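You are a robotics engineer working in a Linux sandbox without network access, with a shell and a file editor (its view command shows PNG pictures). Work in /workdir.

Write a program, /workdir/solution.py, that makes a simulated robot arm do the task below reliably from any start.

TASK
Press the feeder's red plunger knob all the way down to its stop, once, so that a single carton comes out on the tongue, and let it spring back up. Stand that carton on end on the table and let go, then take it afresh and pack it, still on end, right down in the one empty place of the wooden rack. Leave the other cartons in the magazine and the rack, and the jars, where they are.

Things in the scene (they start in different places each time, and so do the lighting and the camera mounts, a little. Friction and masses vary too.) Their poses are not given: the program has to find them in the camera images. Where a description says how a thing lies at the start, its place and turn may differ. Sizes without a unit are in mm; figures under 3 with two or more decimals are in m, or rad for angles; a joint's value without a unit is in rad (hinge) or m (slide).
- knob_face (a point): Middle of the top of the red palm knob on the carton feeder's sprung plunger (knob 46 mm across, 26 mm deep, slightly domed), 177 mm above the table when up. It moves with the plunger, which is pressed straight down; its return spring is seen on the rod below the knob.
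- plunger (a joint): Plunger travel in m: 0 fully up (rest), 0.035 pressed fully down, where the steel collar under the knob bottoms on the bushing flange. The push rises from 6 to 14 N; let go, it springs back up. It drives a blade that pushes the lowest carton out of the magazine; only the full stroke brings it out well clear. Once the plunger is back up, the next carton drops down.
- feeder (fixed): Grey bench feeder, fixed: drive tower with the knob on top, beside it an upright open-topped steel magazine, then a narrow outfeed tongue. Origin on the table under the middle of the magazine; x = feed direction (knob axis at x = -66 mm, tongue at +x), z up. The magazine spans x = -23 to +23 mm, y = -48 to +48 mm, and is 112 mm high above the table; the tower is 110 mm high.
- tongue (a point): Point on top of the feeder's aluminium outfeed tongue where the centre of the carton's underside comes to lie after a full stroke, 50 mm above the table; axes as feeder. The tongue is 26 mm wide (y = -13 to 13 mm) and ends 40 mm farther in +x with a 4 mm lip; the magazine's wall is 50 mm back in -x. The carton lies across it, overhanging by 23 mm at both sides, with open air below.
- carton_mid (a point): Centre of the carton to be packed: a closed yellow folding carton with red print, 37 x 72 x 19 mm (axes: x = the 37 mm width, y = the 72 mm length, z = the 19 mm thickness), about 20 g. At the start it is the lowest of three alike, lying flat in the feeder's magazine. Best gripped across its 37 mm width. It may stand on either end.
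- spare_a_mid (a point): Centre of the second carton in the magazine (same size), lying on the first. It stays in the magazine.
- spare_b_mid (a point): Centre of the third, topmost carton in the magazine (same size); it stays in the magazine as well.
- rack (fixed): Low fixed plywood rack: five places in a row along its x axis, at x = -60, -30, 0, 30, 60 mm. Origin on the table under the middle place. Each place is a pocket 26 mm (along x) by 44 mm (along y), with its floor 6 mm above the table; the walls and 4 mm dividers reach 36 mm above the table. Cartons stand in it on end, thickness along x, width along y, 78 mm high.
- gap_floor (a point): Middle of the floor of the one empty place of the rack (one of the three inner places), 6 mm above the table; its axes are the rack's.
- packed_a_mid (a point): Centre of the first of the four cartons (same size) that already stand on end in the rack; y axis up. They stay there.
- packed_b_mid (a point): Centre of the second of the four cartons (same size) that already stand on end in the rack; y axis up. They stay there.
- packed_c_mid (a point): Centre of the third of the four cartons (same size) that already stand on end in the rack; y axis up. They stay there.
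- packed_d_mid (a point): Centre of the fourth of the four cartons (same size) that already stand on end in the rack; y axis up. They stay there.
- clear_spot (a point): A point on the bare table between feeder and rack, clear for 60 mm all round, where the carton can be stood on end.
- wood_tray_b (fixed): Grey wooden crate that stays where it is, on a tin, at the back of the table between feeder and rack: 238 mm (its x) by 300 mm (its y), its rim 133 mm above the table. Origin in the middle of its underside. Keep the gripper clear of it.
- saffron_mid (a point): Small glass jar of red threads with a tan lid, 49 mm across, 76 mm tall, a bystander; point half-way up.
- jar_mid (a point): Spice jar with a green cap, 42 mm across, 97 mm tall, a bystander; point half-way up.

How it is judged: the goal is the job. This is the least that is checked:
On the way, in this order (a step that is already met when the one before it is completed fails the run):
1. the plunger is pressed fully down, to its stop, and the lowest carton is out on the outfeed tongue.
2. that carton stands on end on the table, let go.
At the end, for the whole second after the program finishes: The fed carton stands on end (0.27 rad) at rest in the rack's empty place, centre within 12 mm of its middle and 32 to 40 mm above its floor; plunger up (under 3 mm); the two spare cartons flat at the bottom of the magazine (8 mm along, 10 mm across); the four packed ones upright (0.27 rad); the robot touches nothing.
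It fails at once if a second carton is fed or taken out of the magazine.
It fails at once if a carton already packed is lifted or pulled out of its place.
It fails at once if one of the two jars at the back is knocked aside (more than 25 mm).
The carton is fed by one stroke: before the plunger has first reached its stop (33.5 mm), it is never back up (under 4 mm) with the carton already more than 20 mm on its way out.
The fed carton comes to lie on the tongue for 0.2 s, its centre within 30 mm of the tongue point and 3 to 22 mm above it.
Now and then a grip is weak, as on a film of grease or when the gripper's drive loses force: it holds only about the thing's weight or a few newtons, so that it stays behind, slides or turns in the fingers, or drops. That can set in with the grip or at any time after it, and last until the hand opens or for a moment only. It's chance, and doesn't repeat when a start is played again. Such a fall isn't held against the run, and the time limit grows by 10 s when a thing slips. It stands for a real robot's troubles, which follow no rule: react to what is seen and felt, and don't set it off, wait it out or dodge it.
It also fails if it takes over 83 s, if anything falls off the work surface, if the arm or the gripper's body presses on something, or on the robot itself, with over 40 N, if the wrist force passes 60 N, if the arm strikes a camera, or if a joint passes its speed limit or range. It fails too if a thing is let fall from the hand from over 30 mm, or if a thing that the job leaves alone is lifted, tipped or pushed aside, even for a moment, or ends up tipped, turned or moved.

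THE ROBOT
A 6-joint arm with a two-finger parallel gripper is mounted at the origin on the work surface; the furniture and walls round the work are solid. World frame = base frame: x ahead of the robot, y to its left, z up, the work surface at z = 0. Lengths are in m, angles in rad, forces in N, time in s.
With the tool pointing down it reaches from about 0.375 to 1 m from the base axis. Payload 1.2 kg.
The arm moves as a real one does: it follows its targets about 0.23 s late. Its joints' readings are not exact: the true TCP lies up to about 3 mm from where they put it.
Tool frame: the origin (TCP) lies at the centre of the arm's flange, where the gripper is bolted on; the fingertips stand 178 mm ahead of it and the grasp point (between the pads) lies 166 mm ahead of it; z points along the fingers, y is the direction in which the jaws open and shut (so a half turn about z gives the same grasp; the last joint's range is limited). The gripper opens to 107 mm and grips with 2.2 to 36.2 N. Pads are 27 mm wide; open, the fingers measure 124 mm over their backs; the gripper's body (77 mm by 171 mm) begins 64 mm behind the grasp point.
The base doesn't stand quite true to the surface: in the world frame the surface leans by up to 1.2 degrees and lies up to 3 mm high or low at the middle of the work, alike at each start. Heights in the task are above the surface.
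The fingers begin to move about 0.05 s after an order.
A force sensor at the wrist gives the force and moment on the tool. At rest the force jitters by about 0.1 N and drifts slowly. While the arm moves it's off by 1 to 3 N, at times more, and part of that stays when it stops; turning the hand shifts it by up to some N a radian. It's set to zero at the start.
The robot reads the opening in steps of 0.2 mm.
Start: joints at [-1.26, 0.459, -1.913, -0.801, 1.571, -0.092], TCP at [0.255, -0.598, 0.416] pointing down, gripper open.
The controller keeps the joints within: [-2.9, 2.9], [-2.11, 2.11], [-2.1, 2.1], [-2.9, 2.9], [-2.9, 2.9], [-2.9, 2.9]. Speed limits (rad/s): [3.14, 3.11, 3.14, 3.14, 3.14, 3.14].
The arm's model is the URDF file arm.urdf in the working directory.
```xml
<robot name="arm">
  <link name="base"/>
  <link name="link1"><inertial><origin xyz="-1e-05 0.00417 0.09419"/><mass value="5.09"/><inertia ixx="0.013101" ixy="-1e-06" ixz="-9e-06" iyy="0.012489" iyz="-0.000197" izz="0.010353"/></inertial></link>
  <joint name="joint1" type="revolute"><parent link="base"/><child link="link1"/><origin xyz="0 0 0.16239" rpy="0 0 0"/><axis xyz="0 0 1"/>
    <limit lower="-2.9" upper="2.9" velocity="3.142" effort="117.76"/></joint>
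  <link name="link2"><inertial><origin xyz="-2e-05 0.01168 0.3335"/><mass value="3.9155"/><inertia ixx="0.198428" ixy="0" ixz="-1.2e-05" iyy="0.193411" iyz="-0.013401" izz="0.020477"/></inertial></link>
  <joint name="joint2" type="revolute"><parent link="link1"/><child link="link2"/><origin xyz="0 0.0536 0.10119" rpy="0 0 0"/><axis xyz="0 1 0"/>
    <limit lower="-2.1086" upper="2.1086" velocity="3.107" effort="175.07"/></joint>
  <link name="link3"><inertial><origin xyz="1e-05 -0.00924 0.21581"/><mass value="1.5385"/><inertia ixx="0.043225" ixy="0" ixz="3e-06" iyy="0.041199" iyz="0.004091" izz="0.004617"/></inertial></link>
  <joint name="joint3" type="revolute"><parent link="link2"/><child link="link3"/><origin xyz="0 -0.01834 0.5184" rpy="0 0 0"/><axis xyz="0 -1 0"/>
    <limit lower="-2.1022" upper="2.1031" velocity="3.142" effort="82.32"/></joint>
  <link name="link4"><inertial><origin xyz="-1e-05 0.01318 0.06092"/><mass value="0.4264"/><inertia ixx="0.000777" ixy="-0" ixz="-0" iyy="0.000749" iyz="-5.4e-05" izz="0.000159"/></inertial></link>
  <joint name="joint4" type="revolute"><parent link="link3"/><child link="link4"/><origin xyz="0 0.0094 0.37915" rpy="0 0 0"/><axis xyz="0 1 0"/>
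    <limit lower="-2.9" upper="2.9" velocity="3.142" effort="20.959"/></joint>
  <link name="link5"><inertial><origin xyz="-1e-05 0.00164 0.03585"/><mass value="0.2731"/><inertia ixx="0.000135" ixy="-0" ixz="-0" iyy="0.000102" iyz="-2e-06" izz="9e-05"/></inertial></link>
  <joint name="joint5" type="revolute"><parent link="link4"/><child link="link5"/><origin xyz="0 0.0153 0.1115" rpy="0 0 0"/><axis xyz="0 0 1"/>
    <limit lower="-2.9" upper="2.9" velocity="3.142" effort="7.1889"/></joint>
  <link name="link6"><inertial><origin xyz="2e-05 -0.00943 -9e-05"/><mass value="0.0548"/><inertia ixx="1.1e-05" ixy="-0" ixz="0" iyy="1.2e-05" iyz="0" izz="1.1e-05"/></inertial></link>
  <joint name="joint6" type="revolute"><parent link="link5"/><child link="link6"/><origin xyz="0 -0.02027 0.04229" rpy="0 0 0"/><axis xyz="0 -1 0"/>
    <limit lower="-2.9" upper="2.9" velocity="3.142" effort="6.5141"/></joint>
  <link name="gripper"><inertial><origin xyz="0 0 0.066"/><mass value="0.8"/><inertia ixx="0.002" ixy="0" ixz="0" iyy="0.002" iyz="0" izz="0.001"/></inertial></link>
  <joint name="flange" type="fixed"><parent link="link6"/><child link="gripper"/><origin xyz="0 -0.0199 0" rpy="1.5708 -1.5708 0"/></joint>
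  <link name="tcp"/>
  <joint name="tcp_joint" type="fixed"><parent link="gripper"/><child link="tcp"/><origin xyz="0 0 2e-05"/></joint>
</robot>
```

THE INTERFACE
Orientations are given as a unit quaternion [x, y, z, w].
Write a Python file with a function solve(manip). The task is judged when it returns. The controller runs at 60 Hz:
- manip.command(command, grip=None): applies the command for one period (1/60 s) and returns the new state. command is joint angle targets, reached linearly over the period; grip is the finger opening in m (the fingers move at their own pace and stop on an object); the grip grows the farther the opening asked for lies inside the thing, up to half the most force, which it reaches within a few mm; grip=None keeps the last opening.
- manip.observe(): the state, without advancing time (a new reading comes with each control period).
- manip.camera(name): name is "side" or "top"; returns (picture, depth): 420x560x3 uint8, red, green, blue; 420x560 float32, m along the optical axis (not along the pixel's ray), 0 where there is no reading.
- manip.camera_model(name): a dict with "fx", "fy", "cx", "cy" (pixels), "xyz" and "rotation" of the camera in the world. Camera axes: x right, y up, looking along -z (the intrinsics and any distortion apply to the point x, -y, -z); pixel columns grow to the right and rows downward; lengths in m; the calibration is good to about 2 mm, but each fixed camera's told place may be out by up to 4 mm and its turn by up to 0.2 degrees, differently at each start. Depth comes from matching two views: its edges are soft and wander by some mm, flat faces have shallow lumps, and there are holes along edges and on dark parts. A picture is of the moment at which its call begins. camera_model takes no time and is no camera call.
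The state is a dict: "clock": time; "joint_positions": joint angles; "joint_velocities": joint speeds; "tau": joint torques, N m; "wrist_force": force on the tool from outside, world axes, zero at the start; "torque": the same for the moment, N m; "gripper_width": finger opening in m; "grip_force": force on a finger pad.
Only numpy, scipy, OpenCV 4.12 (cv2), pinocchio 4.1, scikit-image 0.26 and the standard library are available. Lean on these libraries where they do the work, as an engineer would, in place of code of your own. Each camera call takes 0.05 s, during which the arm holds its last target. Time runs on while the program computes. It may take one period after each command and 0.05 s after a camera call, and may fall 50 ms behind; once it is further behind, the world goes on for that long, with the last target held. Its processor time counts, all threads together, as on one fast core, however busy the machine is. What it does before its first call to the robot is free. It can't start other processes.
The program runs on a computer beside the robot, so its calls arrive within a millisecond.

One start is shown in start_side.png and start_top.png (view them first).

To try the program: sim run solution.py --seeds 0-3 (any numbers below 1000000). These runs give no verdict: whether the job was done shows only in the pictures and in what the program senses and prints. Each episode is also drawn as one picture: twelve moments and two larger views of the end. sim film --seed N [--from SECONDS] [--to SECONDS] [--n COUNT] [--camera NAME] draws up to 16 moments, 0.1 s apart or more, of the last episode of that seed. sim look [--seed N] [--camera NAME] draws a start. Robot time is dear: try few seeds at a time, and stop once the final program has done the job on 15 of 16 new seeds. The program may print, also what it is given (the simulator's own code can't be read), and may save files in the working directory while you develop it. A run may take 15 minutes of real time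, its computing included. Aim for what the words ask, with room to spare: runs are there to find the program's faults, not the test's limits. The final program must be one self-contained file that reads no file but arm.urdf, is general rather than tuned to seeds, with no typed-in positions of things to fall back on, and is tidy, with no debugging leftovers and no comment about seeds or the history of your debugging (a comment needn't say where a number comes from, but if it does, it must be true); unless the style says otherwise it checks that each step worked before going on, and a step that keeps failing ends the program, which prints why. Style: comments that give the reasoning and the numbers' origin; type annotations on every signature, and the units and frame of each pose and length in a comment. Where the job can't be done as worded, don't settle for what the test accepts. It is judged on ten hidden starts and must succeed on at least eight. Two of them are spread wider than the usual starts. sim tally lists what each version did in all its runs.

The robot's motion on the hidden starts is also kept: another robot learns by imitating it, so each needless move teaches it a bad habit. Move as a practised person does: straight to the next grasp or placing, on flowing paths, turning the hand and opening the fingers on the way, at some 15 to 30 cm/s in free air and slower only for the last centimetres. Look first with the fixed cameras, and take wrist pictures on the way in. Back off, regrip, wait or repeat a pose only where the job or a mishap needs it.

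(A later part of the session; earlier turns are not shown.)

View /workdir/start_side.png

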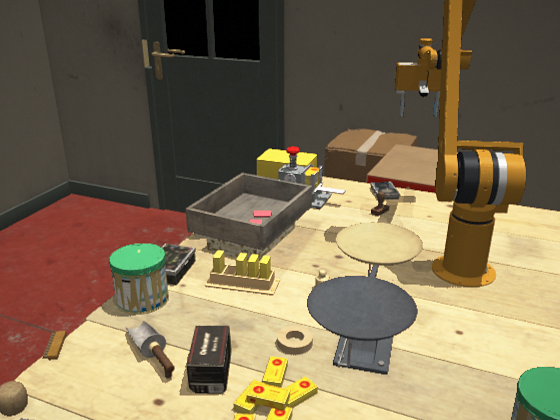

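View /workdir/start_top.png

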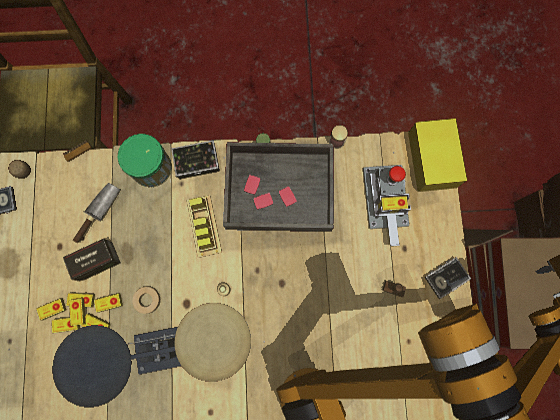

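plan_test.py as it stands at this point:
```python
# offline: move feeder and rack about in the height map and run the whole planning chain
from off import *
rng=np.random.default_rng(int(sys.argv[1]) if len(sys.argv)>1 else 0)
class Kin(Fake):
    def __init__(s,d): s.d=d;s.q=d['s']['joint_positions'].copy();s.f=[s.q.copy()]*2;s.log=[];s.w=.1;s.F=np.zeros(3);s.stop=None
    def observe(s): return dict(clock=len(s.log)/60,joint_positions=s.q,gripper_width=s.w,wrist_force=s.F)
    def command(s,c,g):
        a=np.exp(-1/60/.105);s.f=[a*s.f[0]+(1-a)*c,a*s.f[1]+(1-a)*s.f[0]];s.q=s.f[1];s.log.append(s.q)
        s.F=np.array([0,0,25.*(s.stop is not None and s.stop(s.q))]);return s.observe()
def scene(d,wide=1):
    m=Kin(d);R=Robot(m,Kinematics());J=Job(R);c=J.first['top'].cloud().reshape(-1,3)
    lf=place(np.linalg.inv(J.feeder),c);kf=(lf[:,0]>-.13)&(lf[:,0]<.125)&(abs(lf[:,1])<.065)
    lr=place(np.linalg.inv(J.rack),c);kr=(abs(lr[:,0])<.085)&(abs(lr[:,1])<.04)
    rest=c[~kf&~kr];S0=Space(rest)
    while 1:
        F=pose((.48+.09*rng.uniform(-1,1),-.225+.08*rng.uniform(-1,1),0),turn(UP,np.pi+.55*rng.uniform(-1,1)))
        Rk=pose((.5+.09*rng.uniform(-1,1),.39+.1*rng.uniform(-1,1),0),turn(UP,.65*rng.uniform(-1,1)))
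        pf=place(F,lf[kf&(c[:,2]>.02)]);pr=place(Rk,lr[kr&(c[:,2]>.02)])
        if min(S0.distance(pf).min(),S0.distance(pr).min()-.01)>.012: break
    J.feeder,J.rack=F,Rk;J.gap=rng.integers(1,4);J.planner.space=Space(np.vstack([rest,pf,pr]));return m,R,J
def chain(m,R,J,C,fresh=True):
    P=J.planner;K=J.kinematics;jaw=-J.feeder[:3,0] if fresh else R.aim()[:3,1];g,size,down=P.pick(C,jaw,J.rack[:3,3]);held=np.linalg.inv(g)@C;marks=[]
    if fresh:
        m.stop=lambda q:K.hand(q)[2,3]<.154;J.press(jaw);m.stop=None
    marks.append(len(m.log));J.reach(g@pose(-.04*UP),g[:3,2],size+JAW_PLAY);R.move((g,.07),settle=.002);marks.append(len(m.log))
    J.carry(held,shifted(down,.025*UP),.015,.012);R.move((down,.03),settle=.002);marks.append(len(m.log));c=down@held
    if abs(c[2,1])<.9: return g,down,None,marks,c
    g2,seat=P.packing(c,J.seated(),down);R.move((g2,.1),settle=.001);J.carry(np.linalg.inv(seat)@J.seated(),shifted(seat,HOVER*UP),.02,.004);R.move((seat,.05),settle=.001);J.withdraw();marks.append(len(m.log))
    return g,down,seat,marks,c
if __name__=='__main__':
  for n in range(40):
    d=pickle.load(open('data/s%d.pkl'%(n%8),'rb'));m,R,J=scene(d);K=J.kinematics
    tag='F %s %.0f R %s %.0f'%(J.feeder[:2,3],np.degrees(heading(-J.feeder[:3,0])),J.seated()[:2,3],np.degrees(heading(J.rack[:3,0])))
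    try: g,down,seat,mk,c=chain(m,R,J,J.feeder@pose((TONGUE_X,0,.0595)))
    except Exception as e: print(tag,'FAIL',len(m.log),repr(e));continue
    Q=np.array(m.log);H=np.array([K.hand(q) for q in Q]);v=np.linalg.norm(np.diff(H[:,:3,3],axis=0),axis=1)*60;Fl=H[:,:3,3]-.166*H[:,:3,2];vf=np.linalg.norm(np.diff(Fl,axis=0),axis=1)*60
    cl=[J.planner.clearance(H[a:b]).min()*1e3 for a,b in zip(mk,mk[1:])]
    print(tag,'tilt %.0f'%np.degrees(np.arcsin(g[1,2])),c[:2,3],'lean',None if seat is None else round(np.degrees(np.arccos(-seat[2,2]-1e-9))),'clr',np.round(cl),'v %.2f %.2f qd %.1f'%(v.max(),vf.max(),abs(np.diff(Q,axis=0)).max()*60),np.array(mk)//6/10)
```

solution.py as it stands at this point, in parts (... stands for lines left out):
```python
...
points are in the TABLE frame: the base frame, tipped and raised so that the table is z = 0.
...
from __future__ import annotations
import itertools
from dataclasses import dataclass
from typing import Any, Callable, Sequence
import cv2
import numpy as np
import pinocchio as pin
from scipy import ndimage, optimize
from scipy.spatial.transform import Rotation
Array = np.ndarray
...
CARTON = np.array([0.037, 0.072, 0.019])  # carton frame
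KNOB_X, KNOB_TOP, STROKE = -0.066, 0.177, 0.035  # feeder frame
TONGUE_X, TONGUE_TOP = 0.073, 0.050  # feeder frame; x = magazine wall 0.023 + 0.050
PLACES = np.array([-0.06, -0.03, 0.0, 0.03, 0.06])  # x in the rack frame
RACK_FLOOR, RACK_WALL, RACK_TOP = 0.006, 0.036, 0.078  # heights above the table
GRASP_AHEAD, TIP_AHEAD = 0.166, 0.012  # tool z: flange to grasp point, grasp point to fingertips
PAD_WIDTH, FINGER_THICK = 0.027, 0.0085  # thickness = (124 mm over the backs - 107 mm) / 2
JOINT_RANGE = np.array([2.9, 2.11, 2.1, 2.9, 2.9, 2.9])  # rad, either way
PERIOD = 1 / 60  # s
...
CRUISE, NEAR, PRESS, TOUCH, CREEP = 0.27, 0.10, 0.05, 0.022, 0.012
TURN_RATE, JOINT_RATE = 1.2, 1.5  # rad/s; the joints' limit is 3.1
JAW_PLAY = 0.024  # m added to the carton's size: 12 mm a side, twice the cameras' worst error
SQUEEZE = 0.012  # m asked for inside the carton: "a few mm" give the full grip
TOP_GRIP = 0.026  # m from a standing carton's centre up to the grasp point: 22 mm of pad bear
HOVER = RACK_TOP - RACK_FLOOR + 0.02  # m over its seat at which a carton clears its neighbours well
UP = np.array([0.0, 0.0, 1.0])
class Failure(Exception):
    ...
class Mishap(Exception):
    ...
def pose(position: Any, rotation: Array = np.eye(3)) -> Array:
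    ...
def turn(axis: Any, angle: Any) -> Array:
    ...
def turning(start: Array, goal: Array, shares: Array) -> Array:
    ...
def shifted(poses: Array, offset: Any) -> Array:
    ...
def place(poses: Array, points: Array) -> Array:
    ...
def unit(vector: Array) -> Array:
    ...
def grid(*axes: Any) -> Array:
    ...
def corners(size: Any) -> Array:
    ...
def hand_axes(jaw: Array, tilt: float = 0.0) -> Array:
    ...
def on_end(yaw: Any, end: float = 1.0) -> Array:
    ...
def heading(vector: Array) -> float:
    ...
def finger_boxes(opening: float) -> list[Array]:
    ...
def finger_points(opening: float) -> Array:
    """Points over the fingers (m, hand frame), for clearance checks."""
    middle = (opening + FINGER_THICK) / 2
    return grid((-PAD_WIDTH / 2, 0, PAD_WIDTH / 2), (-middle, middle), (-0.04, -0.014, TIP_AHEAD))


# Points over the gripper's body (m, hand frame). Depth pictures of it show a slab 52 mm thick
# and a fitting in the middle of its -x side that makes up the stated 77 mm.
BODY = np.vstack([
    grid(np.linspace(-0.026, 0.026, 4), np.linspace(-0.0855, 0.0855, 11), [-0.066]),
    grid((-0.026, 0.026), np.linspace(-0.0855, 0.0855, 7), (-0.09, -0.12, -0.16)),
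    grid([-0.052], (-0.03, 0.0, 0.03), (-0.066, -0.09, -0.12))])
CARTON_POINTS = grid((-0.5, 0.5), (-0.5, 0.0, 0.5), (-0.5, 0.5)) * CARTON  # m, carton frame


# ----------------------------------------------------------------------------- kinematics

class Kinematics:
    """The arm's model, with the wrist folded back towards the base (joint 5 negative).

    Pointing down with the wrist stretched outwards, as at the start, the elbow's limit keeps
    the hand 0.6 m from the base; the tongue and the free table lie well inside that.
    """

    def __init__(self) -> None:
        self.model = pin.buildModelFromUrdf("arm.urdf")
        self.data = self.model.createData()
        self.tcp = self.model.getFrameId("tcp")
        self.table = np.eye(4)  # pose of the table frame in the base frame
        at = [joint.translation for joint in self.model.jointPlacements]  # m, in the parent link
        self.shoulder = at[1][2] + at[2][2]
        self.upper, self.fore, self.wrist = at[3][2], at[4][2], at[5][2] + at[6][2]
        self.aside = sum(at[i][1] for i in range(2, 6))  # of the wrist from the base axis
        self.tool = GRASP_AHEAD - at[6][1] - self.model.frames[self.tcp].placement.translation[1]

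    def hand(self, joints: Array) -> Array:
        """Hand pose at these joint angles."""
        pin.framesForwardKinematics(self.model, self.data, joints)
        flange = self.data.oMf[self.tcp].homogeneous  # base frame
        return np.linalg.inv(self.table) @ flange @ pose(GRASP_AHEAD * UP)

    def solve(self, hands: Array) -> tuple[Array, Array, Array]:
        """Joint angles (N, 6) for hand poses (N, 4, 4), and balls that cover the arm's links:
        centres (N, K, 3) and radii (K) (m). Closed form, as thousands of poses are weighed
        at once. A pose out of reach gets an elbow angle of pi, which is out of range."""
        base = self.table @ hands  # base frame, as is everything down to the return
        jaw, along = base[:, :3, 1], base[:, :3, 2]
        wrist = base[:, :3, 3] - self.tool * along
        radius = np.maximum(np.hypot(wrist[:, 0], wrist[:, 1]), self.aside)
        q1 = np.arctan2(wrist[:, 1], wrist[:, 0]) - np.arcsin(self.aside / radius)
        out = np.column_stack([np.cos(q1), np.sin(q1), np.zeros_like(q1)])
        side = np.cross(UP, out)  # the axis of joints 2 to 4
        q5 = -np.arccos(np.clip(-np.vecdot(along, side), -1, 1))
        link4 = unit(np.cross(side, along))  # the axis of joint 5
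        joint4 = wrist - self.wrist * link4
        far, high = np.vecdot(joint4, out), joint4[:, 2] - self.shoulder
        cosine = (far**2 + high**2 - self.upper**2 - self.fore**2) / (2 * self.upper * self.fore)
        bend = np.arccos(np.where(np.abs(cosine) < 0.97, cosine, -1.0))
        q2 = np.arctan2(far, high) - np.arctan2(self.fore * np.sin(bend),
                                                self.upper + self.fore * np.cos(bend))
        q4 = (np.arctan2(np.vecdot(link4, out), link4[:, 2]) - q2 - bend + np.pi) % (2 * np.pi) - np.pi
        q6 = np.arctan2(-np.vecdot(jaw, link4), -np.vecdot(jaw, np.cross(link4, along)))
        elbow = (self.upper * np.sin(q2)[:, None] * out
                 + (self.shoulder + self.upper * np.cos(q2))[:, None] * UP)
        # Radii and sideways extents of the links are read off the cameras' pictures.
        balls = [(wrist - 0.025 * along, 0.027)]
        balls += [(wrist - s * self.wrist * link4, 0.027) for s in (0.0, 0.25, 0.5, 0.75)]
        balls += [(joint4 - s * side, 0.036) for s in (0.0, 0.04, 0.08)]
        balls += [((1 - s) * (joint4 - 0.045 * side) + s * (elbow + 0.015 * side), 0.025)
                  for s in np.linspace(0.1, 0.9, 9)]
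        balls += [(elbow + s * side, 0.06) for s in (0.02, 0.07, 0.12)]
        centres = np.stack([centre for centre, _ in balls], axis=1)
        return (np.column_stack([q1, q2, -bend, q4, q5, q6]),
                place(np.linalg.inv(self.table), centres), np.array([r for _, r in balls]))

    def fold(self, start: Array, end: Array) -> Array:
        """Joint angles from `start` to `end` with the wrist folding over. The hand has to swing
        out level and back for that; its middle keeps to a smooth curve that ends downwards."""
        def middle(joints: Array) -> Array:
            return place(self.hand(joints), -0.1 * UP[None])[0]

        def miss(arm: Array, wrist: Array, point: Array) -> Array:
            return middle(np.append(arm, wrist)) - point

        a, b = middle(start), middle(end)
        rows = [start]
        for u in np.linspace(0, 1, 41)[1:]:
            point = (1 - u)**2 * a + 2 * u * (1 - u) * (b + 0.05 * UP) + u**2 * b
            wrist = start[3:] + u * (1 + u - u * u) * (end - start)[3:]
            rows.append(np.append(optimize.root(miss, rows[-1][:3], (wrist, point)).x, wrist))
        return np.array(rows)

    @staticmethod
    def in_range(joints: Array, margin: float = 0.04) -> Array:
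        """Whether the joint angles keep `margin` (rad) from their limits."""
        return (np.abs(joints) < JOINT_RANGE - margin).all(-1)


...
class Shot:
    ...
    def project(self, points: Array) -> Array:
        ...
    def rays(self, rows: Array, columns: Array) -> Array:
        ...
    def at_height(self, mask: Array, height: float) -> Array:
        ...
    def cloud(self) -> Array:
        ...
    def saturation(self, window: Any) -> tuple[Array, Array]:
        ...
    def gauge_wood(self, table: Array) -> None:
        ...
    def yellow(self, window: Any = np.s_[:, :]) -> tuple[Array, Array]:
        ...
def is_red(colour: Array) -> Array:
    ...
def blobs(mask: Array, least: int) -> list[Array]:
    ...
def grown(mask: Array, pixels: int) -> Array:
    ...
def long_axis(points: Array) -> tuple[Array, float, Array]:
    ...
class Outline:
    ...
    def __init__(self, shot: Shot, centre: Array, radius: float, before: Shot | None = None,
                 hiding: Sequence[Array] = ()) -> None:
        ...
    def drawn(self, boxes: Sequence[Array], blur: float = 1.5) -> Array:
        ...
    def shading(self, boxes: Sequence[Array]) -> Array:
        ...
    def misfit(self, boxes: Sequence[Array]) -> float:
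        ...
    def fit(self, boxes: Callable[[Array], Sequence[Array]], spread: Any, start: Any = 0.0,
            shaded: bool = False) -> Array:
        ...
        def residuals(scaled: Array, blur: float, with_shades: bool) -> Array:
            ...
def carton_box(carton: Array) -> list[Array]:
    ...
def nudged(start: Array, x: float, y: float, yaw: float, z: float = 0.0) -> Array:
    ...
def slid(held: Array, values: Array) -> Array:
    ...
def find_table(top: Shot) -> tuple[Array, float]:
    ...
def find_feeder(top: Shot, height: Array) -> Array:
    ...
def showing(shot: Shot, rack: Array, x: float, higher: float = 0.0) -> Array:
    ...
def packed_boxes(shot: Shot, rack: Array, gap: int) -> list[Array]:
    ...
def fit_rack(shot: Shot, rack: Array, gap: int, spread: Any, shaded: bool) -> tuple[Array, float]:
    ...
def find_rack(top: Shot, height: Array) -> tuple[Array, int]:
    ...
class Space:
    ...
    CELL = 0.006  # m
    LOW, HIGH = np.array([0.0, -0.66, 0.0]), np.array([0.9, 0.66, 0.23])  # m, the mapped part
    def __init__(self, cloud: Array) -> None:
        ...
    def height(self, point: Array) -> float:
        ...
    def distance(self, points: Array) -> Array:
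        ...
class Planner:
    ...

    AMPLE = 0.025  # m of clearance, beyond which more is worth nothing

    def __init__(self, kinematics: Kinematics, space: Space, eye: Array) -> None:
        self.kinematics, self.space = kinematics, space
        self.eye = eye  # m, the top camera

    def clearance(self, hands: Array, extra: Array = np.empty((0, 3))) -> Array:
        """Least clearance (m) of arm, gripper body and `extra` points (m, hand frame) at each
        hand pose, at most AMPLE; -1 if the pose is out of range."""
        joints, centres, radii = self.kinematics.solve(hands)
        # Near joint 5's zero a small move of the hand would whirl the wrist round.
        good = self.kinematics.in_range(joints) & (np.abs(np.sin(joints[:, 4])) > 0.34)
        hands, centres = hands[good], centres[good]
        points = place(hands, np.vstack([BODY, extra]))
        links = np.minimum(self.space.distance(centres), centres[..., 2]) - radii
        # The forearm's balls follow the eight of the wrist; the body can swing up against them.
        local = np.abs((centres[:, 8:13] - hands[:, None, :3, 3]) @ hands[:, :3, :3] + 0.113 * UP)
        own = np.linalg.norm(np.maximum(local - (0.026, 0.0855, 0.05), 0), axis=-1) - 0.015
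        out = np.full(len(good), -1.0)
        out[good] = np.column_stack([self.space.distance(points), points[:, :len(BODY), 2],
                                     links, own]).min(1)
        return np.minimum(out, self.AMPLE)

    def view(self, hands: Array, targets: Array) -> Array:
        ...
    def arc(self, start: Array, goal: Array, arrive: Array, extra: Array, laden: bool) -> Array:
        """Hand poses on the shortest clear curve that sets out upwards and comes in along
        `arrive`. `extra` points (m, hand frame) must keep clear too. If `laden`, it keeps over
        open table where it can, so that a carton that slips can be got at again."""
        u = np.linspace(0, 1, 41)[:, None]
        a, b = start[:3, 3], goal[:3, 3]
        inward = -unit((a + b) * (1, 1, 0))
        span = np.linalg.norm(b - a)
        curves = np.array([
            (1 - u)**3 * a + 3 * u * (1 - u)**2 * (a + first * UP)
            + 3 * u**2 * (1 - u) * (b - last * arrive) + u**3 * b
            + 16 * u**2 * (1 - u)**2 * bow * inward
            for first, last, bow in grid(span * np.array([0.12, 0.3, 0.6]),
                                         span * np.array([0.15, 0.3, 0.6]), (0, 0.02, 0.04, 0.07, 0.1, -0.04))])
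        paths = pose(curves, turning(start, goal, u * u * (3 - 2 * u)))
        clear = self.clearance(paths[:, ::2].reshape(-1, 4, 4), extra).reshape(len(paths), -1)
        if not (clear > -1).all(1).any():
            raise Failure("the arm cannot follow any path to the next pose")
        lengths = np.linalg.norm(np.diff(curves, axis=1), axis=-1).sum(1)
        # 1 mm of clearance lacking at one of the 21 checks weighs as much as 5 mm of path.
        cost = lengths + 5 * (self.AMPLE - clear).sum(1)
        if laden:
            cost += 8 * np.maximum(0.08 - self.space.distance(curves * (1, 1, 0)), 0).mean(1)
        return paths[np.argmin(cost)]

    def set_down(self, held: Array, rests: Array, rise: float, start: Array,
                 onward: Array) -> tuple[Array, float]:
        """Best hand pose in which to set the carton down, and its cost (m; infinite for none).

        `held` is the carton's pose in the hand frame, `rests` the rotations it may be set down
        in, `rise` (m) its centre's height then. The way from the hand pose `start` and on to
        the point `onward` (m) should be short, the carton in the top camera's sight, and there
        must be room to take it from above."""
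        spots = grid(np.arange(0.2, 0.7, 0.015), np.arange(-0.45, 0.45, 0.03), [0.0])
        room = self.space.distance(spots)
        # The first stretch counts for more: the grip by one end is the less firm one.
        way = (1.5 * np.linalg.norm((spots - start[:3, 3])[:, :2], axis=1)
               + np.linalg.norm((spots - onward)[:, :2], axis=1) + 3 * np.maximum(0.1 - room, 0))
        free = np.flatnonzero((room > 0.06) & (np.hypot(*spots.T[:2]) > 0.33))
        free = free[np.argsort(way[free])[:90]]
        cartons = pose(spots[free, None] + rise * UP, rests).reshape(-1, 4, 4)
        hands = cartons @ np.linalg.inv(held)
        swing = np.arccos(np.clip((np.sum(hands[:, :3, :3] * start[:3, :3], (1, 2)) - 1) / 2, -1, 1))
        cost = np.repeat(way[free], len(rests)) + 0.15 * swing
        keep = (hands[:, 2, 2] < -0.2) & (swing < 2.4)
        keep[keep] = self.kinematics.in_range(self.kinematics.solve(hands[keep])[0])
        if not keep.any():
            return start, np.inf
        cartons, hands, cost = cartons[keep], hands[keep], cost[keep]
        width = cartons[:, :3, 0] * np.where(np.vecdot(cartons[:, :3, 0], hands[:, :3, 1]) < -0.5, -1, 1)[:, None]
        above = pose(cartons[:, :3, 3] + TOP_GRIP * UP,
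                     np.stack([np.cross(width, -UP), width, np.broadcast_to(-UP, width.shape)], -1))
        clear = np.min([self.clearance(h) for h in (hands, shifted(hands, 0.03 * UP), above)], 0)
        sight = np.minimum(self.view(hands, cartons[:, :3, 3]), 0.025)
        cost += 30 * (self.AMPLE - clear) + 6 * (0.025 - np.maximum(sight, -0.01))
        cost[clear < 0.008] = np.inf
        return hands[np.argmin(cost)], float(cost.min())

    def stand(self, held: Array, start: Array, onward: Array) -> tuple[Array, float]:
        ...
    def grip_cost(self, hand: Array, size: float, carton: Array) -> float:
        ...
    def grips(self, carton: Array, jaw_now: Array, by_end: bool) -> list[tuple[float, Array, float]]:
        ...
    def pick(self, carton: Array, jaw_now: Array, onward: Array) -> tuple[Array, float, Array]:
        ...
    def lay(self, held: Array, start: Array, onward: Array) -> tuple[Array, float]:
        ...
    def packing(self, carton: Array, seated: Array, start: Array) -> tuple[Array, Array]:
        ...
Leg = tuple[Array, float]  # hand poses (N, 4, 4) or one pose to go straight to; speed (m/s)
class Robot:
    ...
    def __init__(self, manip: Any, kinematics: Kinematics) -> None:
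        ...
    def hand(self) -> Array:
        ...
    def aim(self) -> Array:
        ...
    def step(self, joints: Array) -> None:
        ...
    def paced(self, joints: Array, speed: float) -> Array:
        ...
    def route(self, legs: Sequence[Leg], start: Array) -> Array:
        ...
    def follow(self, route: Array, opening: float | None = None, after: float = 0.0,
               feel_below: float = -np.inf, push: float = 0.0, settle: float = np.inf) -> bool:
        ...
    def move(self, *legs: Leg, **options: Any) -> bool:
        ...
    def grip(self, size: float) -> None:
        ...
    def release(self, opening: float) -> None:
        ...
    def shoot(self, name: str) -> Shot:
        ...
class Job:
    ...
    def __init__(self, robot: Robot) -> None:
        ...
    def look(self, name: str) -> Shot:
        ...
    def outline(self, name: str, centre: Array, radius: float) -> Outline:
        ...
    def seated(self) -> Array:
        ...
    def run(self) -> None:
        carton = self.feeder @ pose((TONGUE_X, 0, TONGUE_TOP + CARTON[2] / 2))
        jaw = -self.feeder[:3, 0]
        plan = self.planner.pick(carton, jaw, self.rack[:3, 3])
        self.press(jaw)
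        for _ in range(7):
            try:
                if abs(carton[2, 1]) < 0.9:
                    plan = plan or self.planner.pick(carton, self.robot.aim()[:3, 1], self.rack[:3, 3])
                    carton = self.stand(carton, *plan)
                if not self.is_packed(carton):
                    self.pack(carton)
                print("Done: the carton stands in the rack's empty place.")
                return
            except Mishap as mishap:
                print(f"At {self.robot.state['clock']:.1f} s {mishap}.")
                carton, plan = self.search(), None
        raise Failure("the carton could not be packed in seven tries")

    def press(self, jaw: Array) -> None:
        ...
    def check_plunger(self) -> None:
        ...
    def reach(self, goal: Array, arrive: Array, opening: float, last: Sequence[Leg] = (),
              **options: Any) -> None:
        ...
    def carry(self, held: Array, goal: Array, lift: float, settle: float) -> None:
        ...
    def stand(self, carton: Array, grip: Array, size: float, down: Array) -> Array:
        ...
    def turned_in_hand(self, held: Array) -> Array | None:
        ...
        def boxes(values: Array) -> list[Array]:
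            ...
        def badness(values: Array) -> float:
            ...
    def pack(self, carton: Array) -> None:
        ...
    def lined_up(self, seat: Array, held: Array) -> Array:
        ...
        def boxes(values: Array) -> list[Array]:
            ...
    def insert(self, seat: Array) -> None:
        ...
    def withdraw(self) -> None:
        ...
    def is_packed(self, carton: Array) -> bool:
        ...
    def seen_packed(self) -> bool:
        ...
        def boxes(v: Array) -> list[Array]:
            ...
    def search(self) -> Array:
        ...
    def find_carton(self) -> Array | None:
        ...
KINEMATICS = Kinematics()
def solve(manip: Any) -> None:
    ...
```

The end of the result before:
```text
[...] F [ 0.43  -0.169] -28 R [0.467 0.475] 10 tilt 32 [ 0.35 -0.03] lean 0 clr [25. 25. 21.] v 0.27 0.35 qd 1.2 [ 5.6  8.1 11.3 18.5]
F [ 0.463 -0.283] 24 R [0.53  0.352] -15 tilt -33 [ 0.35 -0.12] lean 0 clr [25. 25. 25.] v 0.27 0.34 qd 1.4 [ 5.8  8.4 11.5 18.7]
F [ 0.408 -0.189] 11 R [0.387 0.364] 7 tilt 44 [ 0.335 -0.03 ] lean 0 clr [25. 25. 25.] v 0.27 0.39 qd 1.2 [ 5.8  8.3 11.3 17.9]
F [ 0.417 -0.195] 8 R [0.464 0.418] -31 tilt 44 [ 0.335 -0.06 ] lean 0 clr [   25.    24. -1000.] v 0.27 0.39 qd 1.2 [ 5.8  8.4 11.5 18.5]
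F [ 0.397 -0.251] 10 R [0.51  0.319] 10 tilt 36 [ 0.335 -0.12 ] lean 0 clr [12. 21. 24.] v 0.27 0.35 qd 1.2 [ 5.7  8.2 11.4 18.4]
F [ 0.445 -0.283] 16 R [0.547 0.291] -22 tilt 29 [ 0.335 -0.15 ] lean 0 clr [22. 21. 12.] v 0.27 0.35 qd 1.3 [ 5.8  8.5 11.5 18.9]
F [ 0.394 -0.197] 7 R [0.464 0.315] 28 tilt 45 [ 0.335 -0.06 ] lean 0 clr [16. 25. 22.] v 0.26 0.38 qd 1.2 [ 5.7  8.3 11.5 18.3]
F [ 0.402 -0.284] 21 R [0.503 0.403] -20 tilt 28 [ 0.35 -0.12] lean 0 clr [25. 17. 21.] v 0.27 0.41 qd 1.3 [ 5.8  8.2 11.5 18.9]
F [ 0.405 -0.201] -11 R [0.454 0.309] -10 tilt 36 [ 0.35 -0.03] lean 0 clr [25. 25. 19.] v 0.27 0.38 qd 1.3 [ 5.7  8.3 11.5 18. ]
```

```bash
cd /workdir; export OMP_NUM_THREADS=1; python - <<'E'
s=open('solution.py').read()
def rep(a,b):
    global s
    assert s.count(a)==1,a
    s=s.replace(a,b)
rep('''extra: Array = np.empty((0, 3))) -> Array:
        """Least clearance (m) of arm, gripper body and `extra` points (m, hand frame) at each
        hand pose, at most AMPLE; -1 if the pose is out of range."""''','''extra: Array = np.empty((0, 3)), margin: float = 0.06) -> Array:
        """Least clearance (m) of arm, gripper body and `extra` points (m, hand frame) at each
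        hand pose, at most AMPLE; -1 if a joint is within `margin` (rad) of its limit. Stations
        get a wider margin than the paths between them, so that there is always a way out."""''')
rep("self.kinematics.in_range(joints) & (","self.kinematics.in_range(joints, margin) & (")
rep("reshape(-1, 4, 4), extra)","reshape(-1, 4, 4), extra, 0.02)")
rep("margin: float = 0.04) -> Array:","margin: float) -> Array:")
rep("self.kinematics.in_range(self.kinematics.solve(hands[keep])[0])","self.kinematics.in_range(self.kinematics.solve(hands[keep])[0], 0.06)")
rep("(0, 0.02, 0.04, 0.07, 0.1, -0.04)","(-0.06, -0.025, 0, 0.025, 0.05, 0.09)")
rep('''        for _ in range(7):''','''        for _ in range(7):''')
open('solution.py','w').write(s)
s=open('plan_test.py').read()
rep("rest=c[~kf&~kr];","rest=c[~((lf[:,0]>-.16)&(lf[:,0]<.135)&(abs(lf[:,1])<.085)&(c[:,1]<-.105))&~((abs(lr[:,0])<.105)&(abs(lr[:,1])<.07)&(c[:,2]<.1)&(c[:,0]<.63))&~kr&~kf];")
rep("cl=[J.planner.clearance(H[a:b])","cl=[J.planner.clearance(H[a:b],margin=.003)")
rep("F=pose((.48+.09*rng.uniform(-1,1),-.225+.08*rng.uniform(-1,1),0)","F=pose((.49+.1*rng.uniform(-1,1),-.225+.08*rng.uniform(-1,1),0)")
rep("pf).min(),S0.distance(pr).min()-.01)>.012","pf).min(),S0.distance(pr).min())>.008")
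open('plan_test.py','w').write(s)
E
(python plan_test.py 1 > p1.txt & python plan_test.py 2 > p2.txt & python plan_test.py 3 >p3.txt; wait); cat p1.txt; grep -E "FAIL|clr \[[^]]*(-| [0-7]\.)|clr \[[0-7]\." p2.txt p3.txt
```

```text
F [ 0.456 -0.179] -12 R [0.521 0.313] -7 tilt 44 [ 0.335 -0.03 ] lean 0 clr [19. 14. 19.] v 0.27 0.38 qd 1.2 [ 5.7  8.2 11.2 17.9]
F [ 0.442 -0.185] -14 R [0.473 0.469] 34 tilt 36 [0.41 0.3 ] lean 0 clr [25. 25. 25.] v 0.27 0.39 qd 1.2 [ 5.7  8.1 11.9 18.3]
F [ 0.535 -0.218] -14 R [0.409 0.483] 1 tilt 36 [ 0.335 -0.15 ] lean 0 clr [25. 25. 25.] v 0.27 0.34 qd 1.2 [ 5.7  8.1 11.1 18.7]
F [ 0.558 -0.223] 1 R [0.518 0.307] 24 tilt 30 [ 0.32 -0.24] lean 0 clr [25. 24. 24.] v 0.27 0.34 qd 1.2 [ 5.7  8.2 11.3 18.9]
F [ 0.522 -0.266] 17 R [0.473 0.44 ] -33 tilt -35 [ 0.35 -0.15] lean 0 clr [25. 25. 25.] v 0.27 0.34 qd 1.3 [ 5.8  8.3 11.4 19. ]
F [ 0.423 -0.245] -12 R [0.564 0.322] -8 tilt -53 [ 0.335 -0.09 ] lean 0 clr [12. 16. 25.] v 0.27 0.39 qd 1.2 [ 5.6  8.3 11.2 18.2]
F [ 0.474 -0.199] -3 R [0.516 0.458] 17 tilt 45 [ 0.335 -0.06 ] lean 8 clr [25. 25. 25.] v 0.27 0.38 qd 1.2 [ 5.7  8.2 11.2 18.3]
F [ 0.48  -0.246] -25 R [0.447 0.347] -14 tilt 33 [ 0.35 -0.09] lean 0 clr [25. 25. 22.] v 0.27 0.34 qd 1.2 [ 5.6  8.1 11.1 18. ]
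F [ 0.495 -0.281] 29 R [0.509 0.362] 26 tilt -32 [ 0.35 -0.12] lean 0 clr [25. 25. 25.] v 0.27 0.33 qd 1.5 [ 5.8  8.4 11.5 18.8]
F [ 0.585 -0.205] 12 R [0.474 0.356] -8 tilt -36 [ 0.38 -0.18] lean 0 clr [15. 17. 25.] v 0.27 0.32 qd 1.1 [ 5.8  8.3 11.2 18.6]
F [ 0.578 -0.273] 31 R [0.546 0.362] 11 tilt -31 [ 0.44 -0.21] lean 0 clr [25. 25. 24.] v 0.27 0.32 qd 1.4 [ 5.9  8.4 11.4 19.1]
F [ 0.59  -0.263] 22 R [0.519 0.451] 10 tilt -34 [ 0.425 -0.21 ] lean 8 clr [25. 24. 25.] v 0.27 0.32 qd 1.3 [ 5.9  8.4 11.3 19.3]
F [ 0.421 -0.223] -22 R [0.512 0.359] -27 tilt 34 [ 0.335 -0.06 ] lean 0 clr [21. 21. 21.] v 0.27 0.32 qd 1.2 [ 5.6  8.3 11.4 18.4]
F [ 0.425 -0.274] 2 R [0.466 0.465] 34 tilt 37 [ 0.335 -0.12 ] lean 0 clr [ 9. 15. 21.] v 0.27 0.35 qd 1.3 [ 5.7  8.2 11.1 18.6]
F [ 0.462 -0.29 ] 6 R [0.457 0.343] -16 tilt 30 [ 0.395 -0.15 ] lean 0 clr [25. 25. 25.] v 0.27 0.32 qd 1.2 [ 5.7  8.2 11.7 19. ]
F [ 0.538 -0.201] 7 R [0.387 0.369] 14 tilt 30 [ 0.32 -0.21] lean 0 clr [25. 24. 25.] v 0.27 0.32 qd 1.2 [ 5.8  8.2 11.1 18.7]
F [ 0.421 -0.243] -30 R [0.395 0.337] -6 tilt -38 [ 0.335 -0.06 ] lean 0 clr [15. 16. 19.] v 0.27 0.39 qd 1.2 [ 5.6  8.1 11.  17.6]
F [ 0.583 -0.184] -10 R [0.434 0.367] -12 tilt 36 [ 0.335 -0.15 ] lean 0 clr [25. 24. 25.] v 0.27 0.34 qd 1.2 [ 5.7  8.2 11.2 18.4]
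F [ 0.413 -0.23 ] -26 R [0.524 0.413] -35 tilt -33 [ 0.335 -0.06 ] lean 0 clr [25. 22. 12.] v 0.27 0.35 qd 1.2 [ 5.6  8.2 11.1 18.3]
F [ 0.403 -0.278] -14 R [0.539 0.401] -0 tilt -53 [ 0.335 -0.12 ] lean 8 clr [25. 25. 25.] v 0.27 0.40 qd 1.2 [ 5.6  8.3 11.2 18.5]
F [ 0.475 -0.213] 29 R [0.492 0.457] -33 tilt -26 [ 0.365 -0.12 ] lean 8 clr [25. 25. 25.] v 0.27 0.33 qd 1.3 [ 5.9  8.3 11.5 19.2]
F [ 0.502 -0.206] -16 R [0.482 0.479] 11 tilt 43 [ 0.335 -0.06 ] lean 8 clr [25. 25. 25.] v 0.27 0.38 qd 1.2 [ 5.6  8.1 11.2 18.2]
F [ 0.498 -0.271] 18 R [0.49  0.473] 1 tilt -35 [ 0.35 -0.12] lean 8 clr [25. 25. 25.] v 0.27 0.36 qd 1.4 [ 5.8  8.2 11.2 18.8]
F [ 0.425 -0.227] -8 R [0.497 0.407] -34 tilt 37 [ 0.35 -0.09] lean 0 clr [13. 25. 22.] v 0.27 0.35 qd 1.3 [ 5.7  8.2 11.2 18.4]
F [ 0.429 -0.229] -7 R [0.494 0.355] -30 tilt 37 [ 0.335 -0.12 ] lean 0 clr [12. 25. 22.] v 0.27 0.34 qd 1.3 [ 5.7  8.3 11.2 18.3]
F [ 0.518 -0.244] 31 R [0.483 0.35 ] 23 tilt -31 [ 0.365 -0.18 ] lean 0 clr [25. 25. 25.] v 0.27 0.33 qd 1.5 [ 5.9  8.4 11.3 18.6]
F [ 0.446 -0.191] -18 R [0.438 0.402] -7 tilt 35 [ 0.35 -0.03] lean 0 clr [25. 25. 22.] v 0.27 0.34 qd 1.2 [ 5.6  8.3 11.3 18.1]
F [ 0.585 -0.278] 7 R [0.417 0.308] -22 tilt -37 [ 0.41 -0.21] lean 0 clr [25. 25. 25.] v 0.27 0.31 qd 1.1 [ 5.8  8.3 11.2 18.4]
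F [ 0.473 -0.192] -12 R [0.502 0.342] -8 tilt 36 [ 0.335 -0.06 ] lean 0 clr [24. 21. 21.] v 0.27 0.36 qd 1.2 [ 5.7  8.1 11.2 18.1]
F [ 0.422 -0.261] -5 R [0.495 0.45 ] 11 tilt -55 [ 0.335 -0.12 ] lean 0 clr [14. 19. 10.] v 0.27 0.39 qd 1.1 [ 5.7  8.4 11.3 18.5]
F [ 0.501 -0.213] -23 R [0.569 0.398] -6 tilt 41 [ 0.335 -0.06 ] lean 8 clr [25. 25. 25.] v 0.27 0.38 qd 1.2 [ 5.6  8.1 11.1 18.1]
F [ 0.465 -0.232] 25 R [0.51  0.325] -36 tilt 18 [ 0.47 -0.42] lean 0 clr [25. 25. 25.] v 0.27 0.29 qd 1.5 [ 5.8  8.4 11.4 20.1]
F [ 0.448 -0.18 ] -30 R [0.47  0.353] 2 tilt 38 [ 0.335 -0.03 ] lean 0 clr [22. 22. 25.] v 0.27 0.39 qd 1.2 [ 5.6  8.1 11.2 17.8]
F [ 0.407 -0.246] -11 R [0.539 0.354] 14 tilt 29 [ 0.335 -0.15 ] lean 0 clr [ 1. 24. 20.] v 0.27 0.33 qd 1.3 [ 5.6  8.1 11.1 18.6]
F [ 0.49  -0.239] 12 R [0.441 0.403] 17 tilt 29 [ 0.38 -0.12] lean 0 clr [24. 24. 24.] v 0.27 0.32 qd 1.4 [ 5.8  8.3 11.9 19.2]
F [ 0.548 -0.225] -17 R [0.399 0.462] 19 tilt 35 [ 0.335 -0.15 ] lean 0 clr [25. 25. 25.] v 0.27 0.35 qd 1.2 [ 5.6  8.1 11.1 18.6]
F [ 0.425 -0.173] -13 R [0.524 0.361] -21 tilt 36 [0.41 0.3 ] lean 0 clr [24. 24. 25.] v 0.27 0.39 qd 1.2 [ 5.7  8.2 11.9 17.8]
F [ 0.404 -0.293] -27 R [0.396 0.456] 1 tilt -39 [ 0.335 -0.12 ] lean 0 clr [24. 19. 25.] v 0.27 0.38 qd 1.2 [ 5.6  8.  11.  18.3]
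F [ 0.487 -0.179] -9 R [0.534 0.377] 27 tilt 44 [ 0.335 -0.06 ] lean 0 clr [25. 25. 25.] v 0.27 0.38 qd 1.2 [ 5.7  8.2 11.2 18.2]
F [ 0.587 -0.243] -0 R [0.472 0.448] -12 tilt -37 [ 0.395 -0.18 ] lean 0 clr [25. 25. 25.] v 0.27 0.32 qd 1.1 [ 5.7  8.3 11.3 18.9]
p2.txt:F [ 0.477 -0.198] -5 R [0.524 0.483] 14 FAIL 752 Failure('the arm cannot follow any path to the next pose')
p2.txt:F [ 0.399 -0.202] -30 R [0.452 0.358] -28 tilt -31 [ 0.35 -0.03] lean 15 clr [ 19.   9. -17.] v 0.27 0.35 qd 1.2 [ 5.6  8.1 11.1 17.6]
p3.txt:F [ 0.512 -0.215] -20 R [0.5   0.475] 30 FAIL 669 Failure('a move would take a joint out of its range')
```

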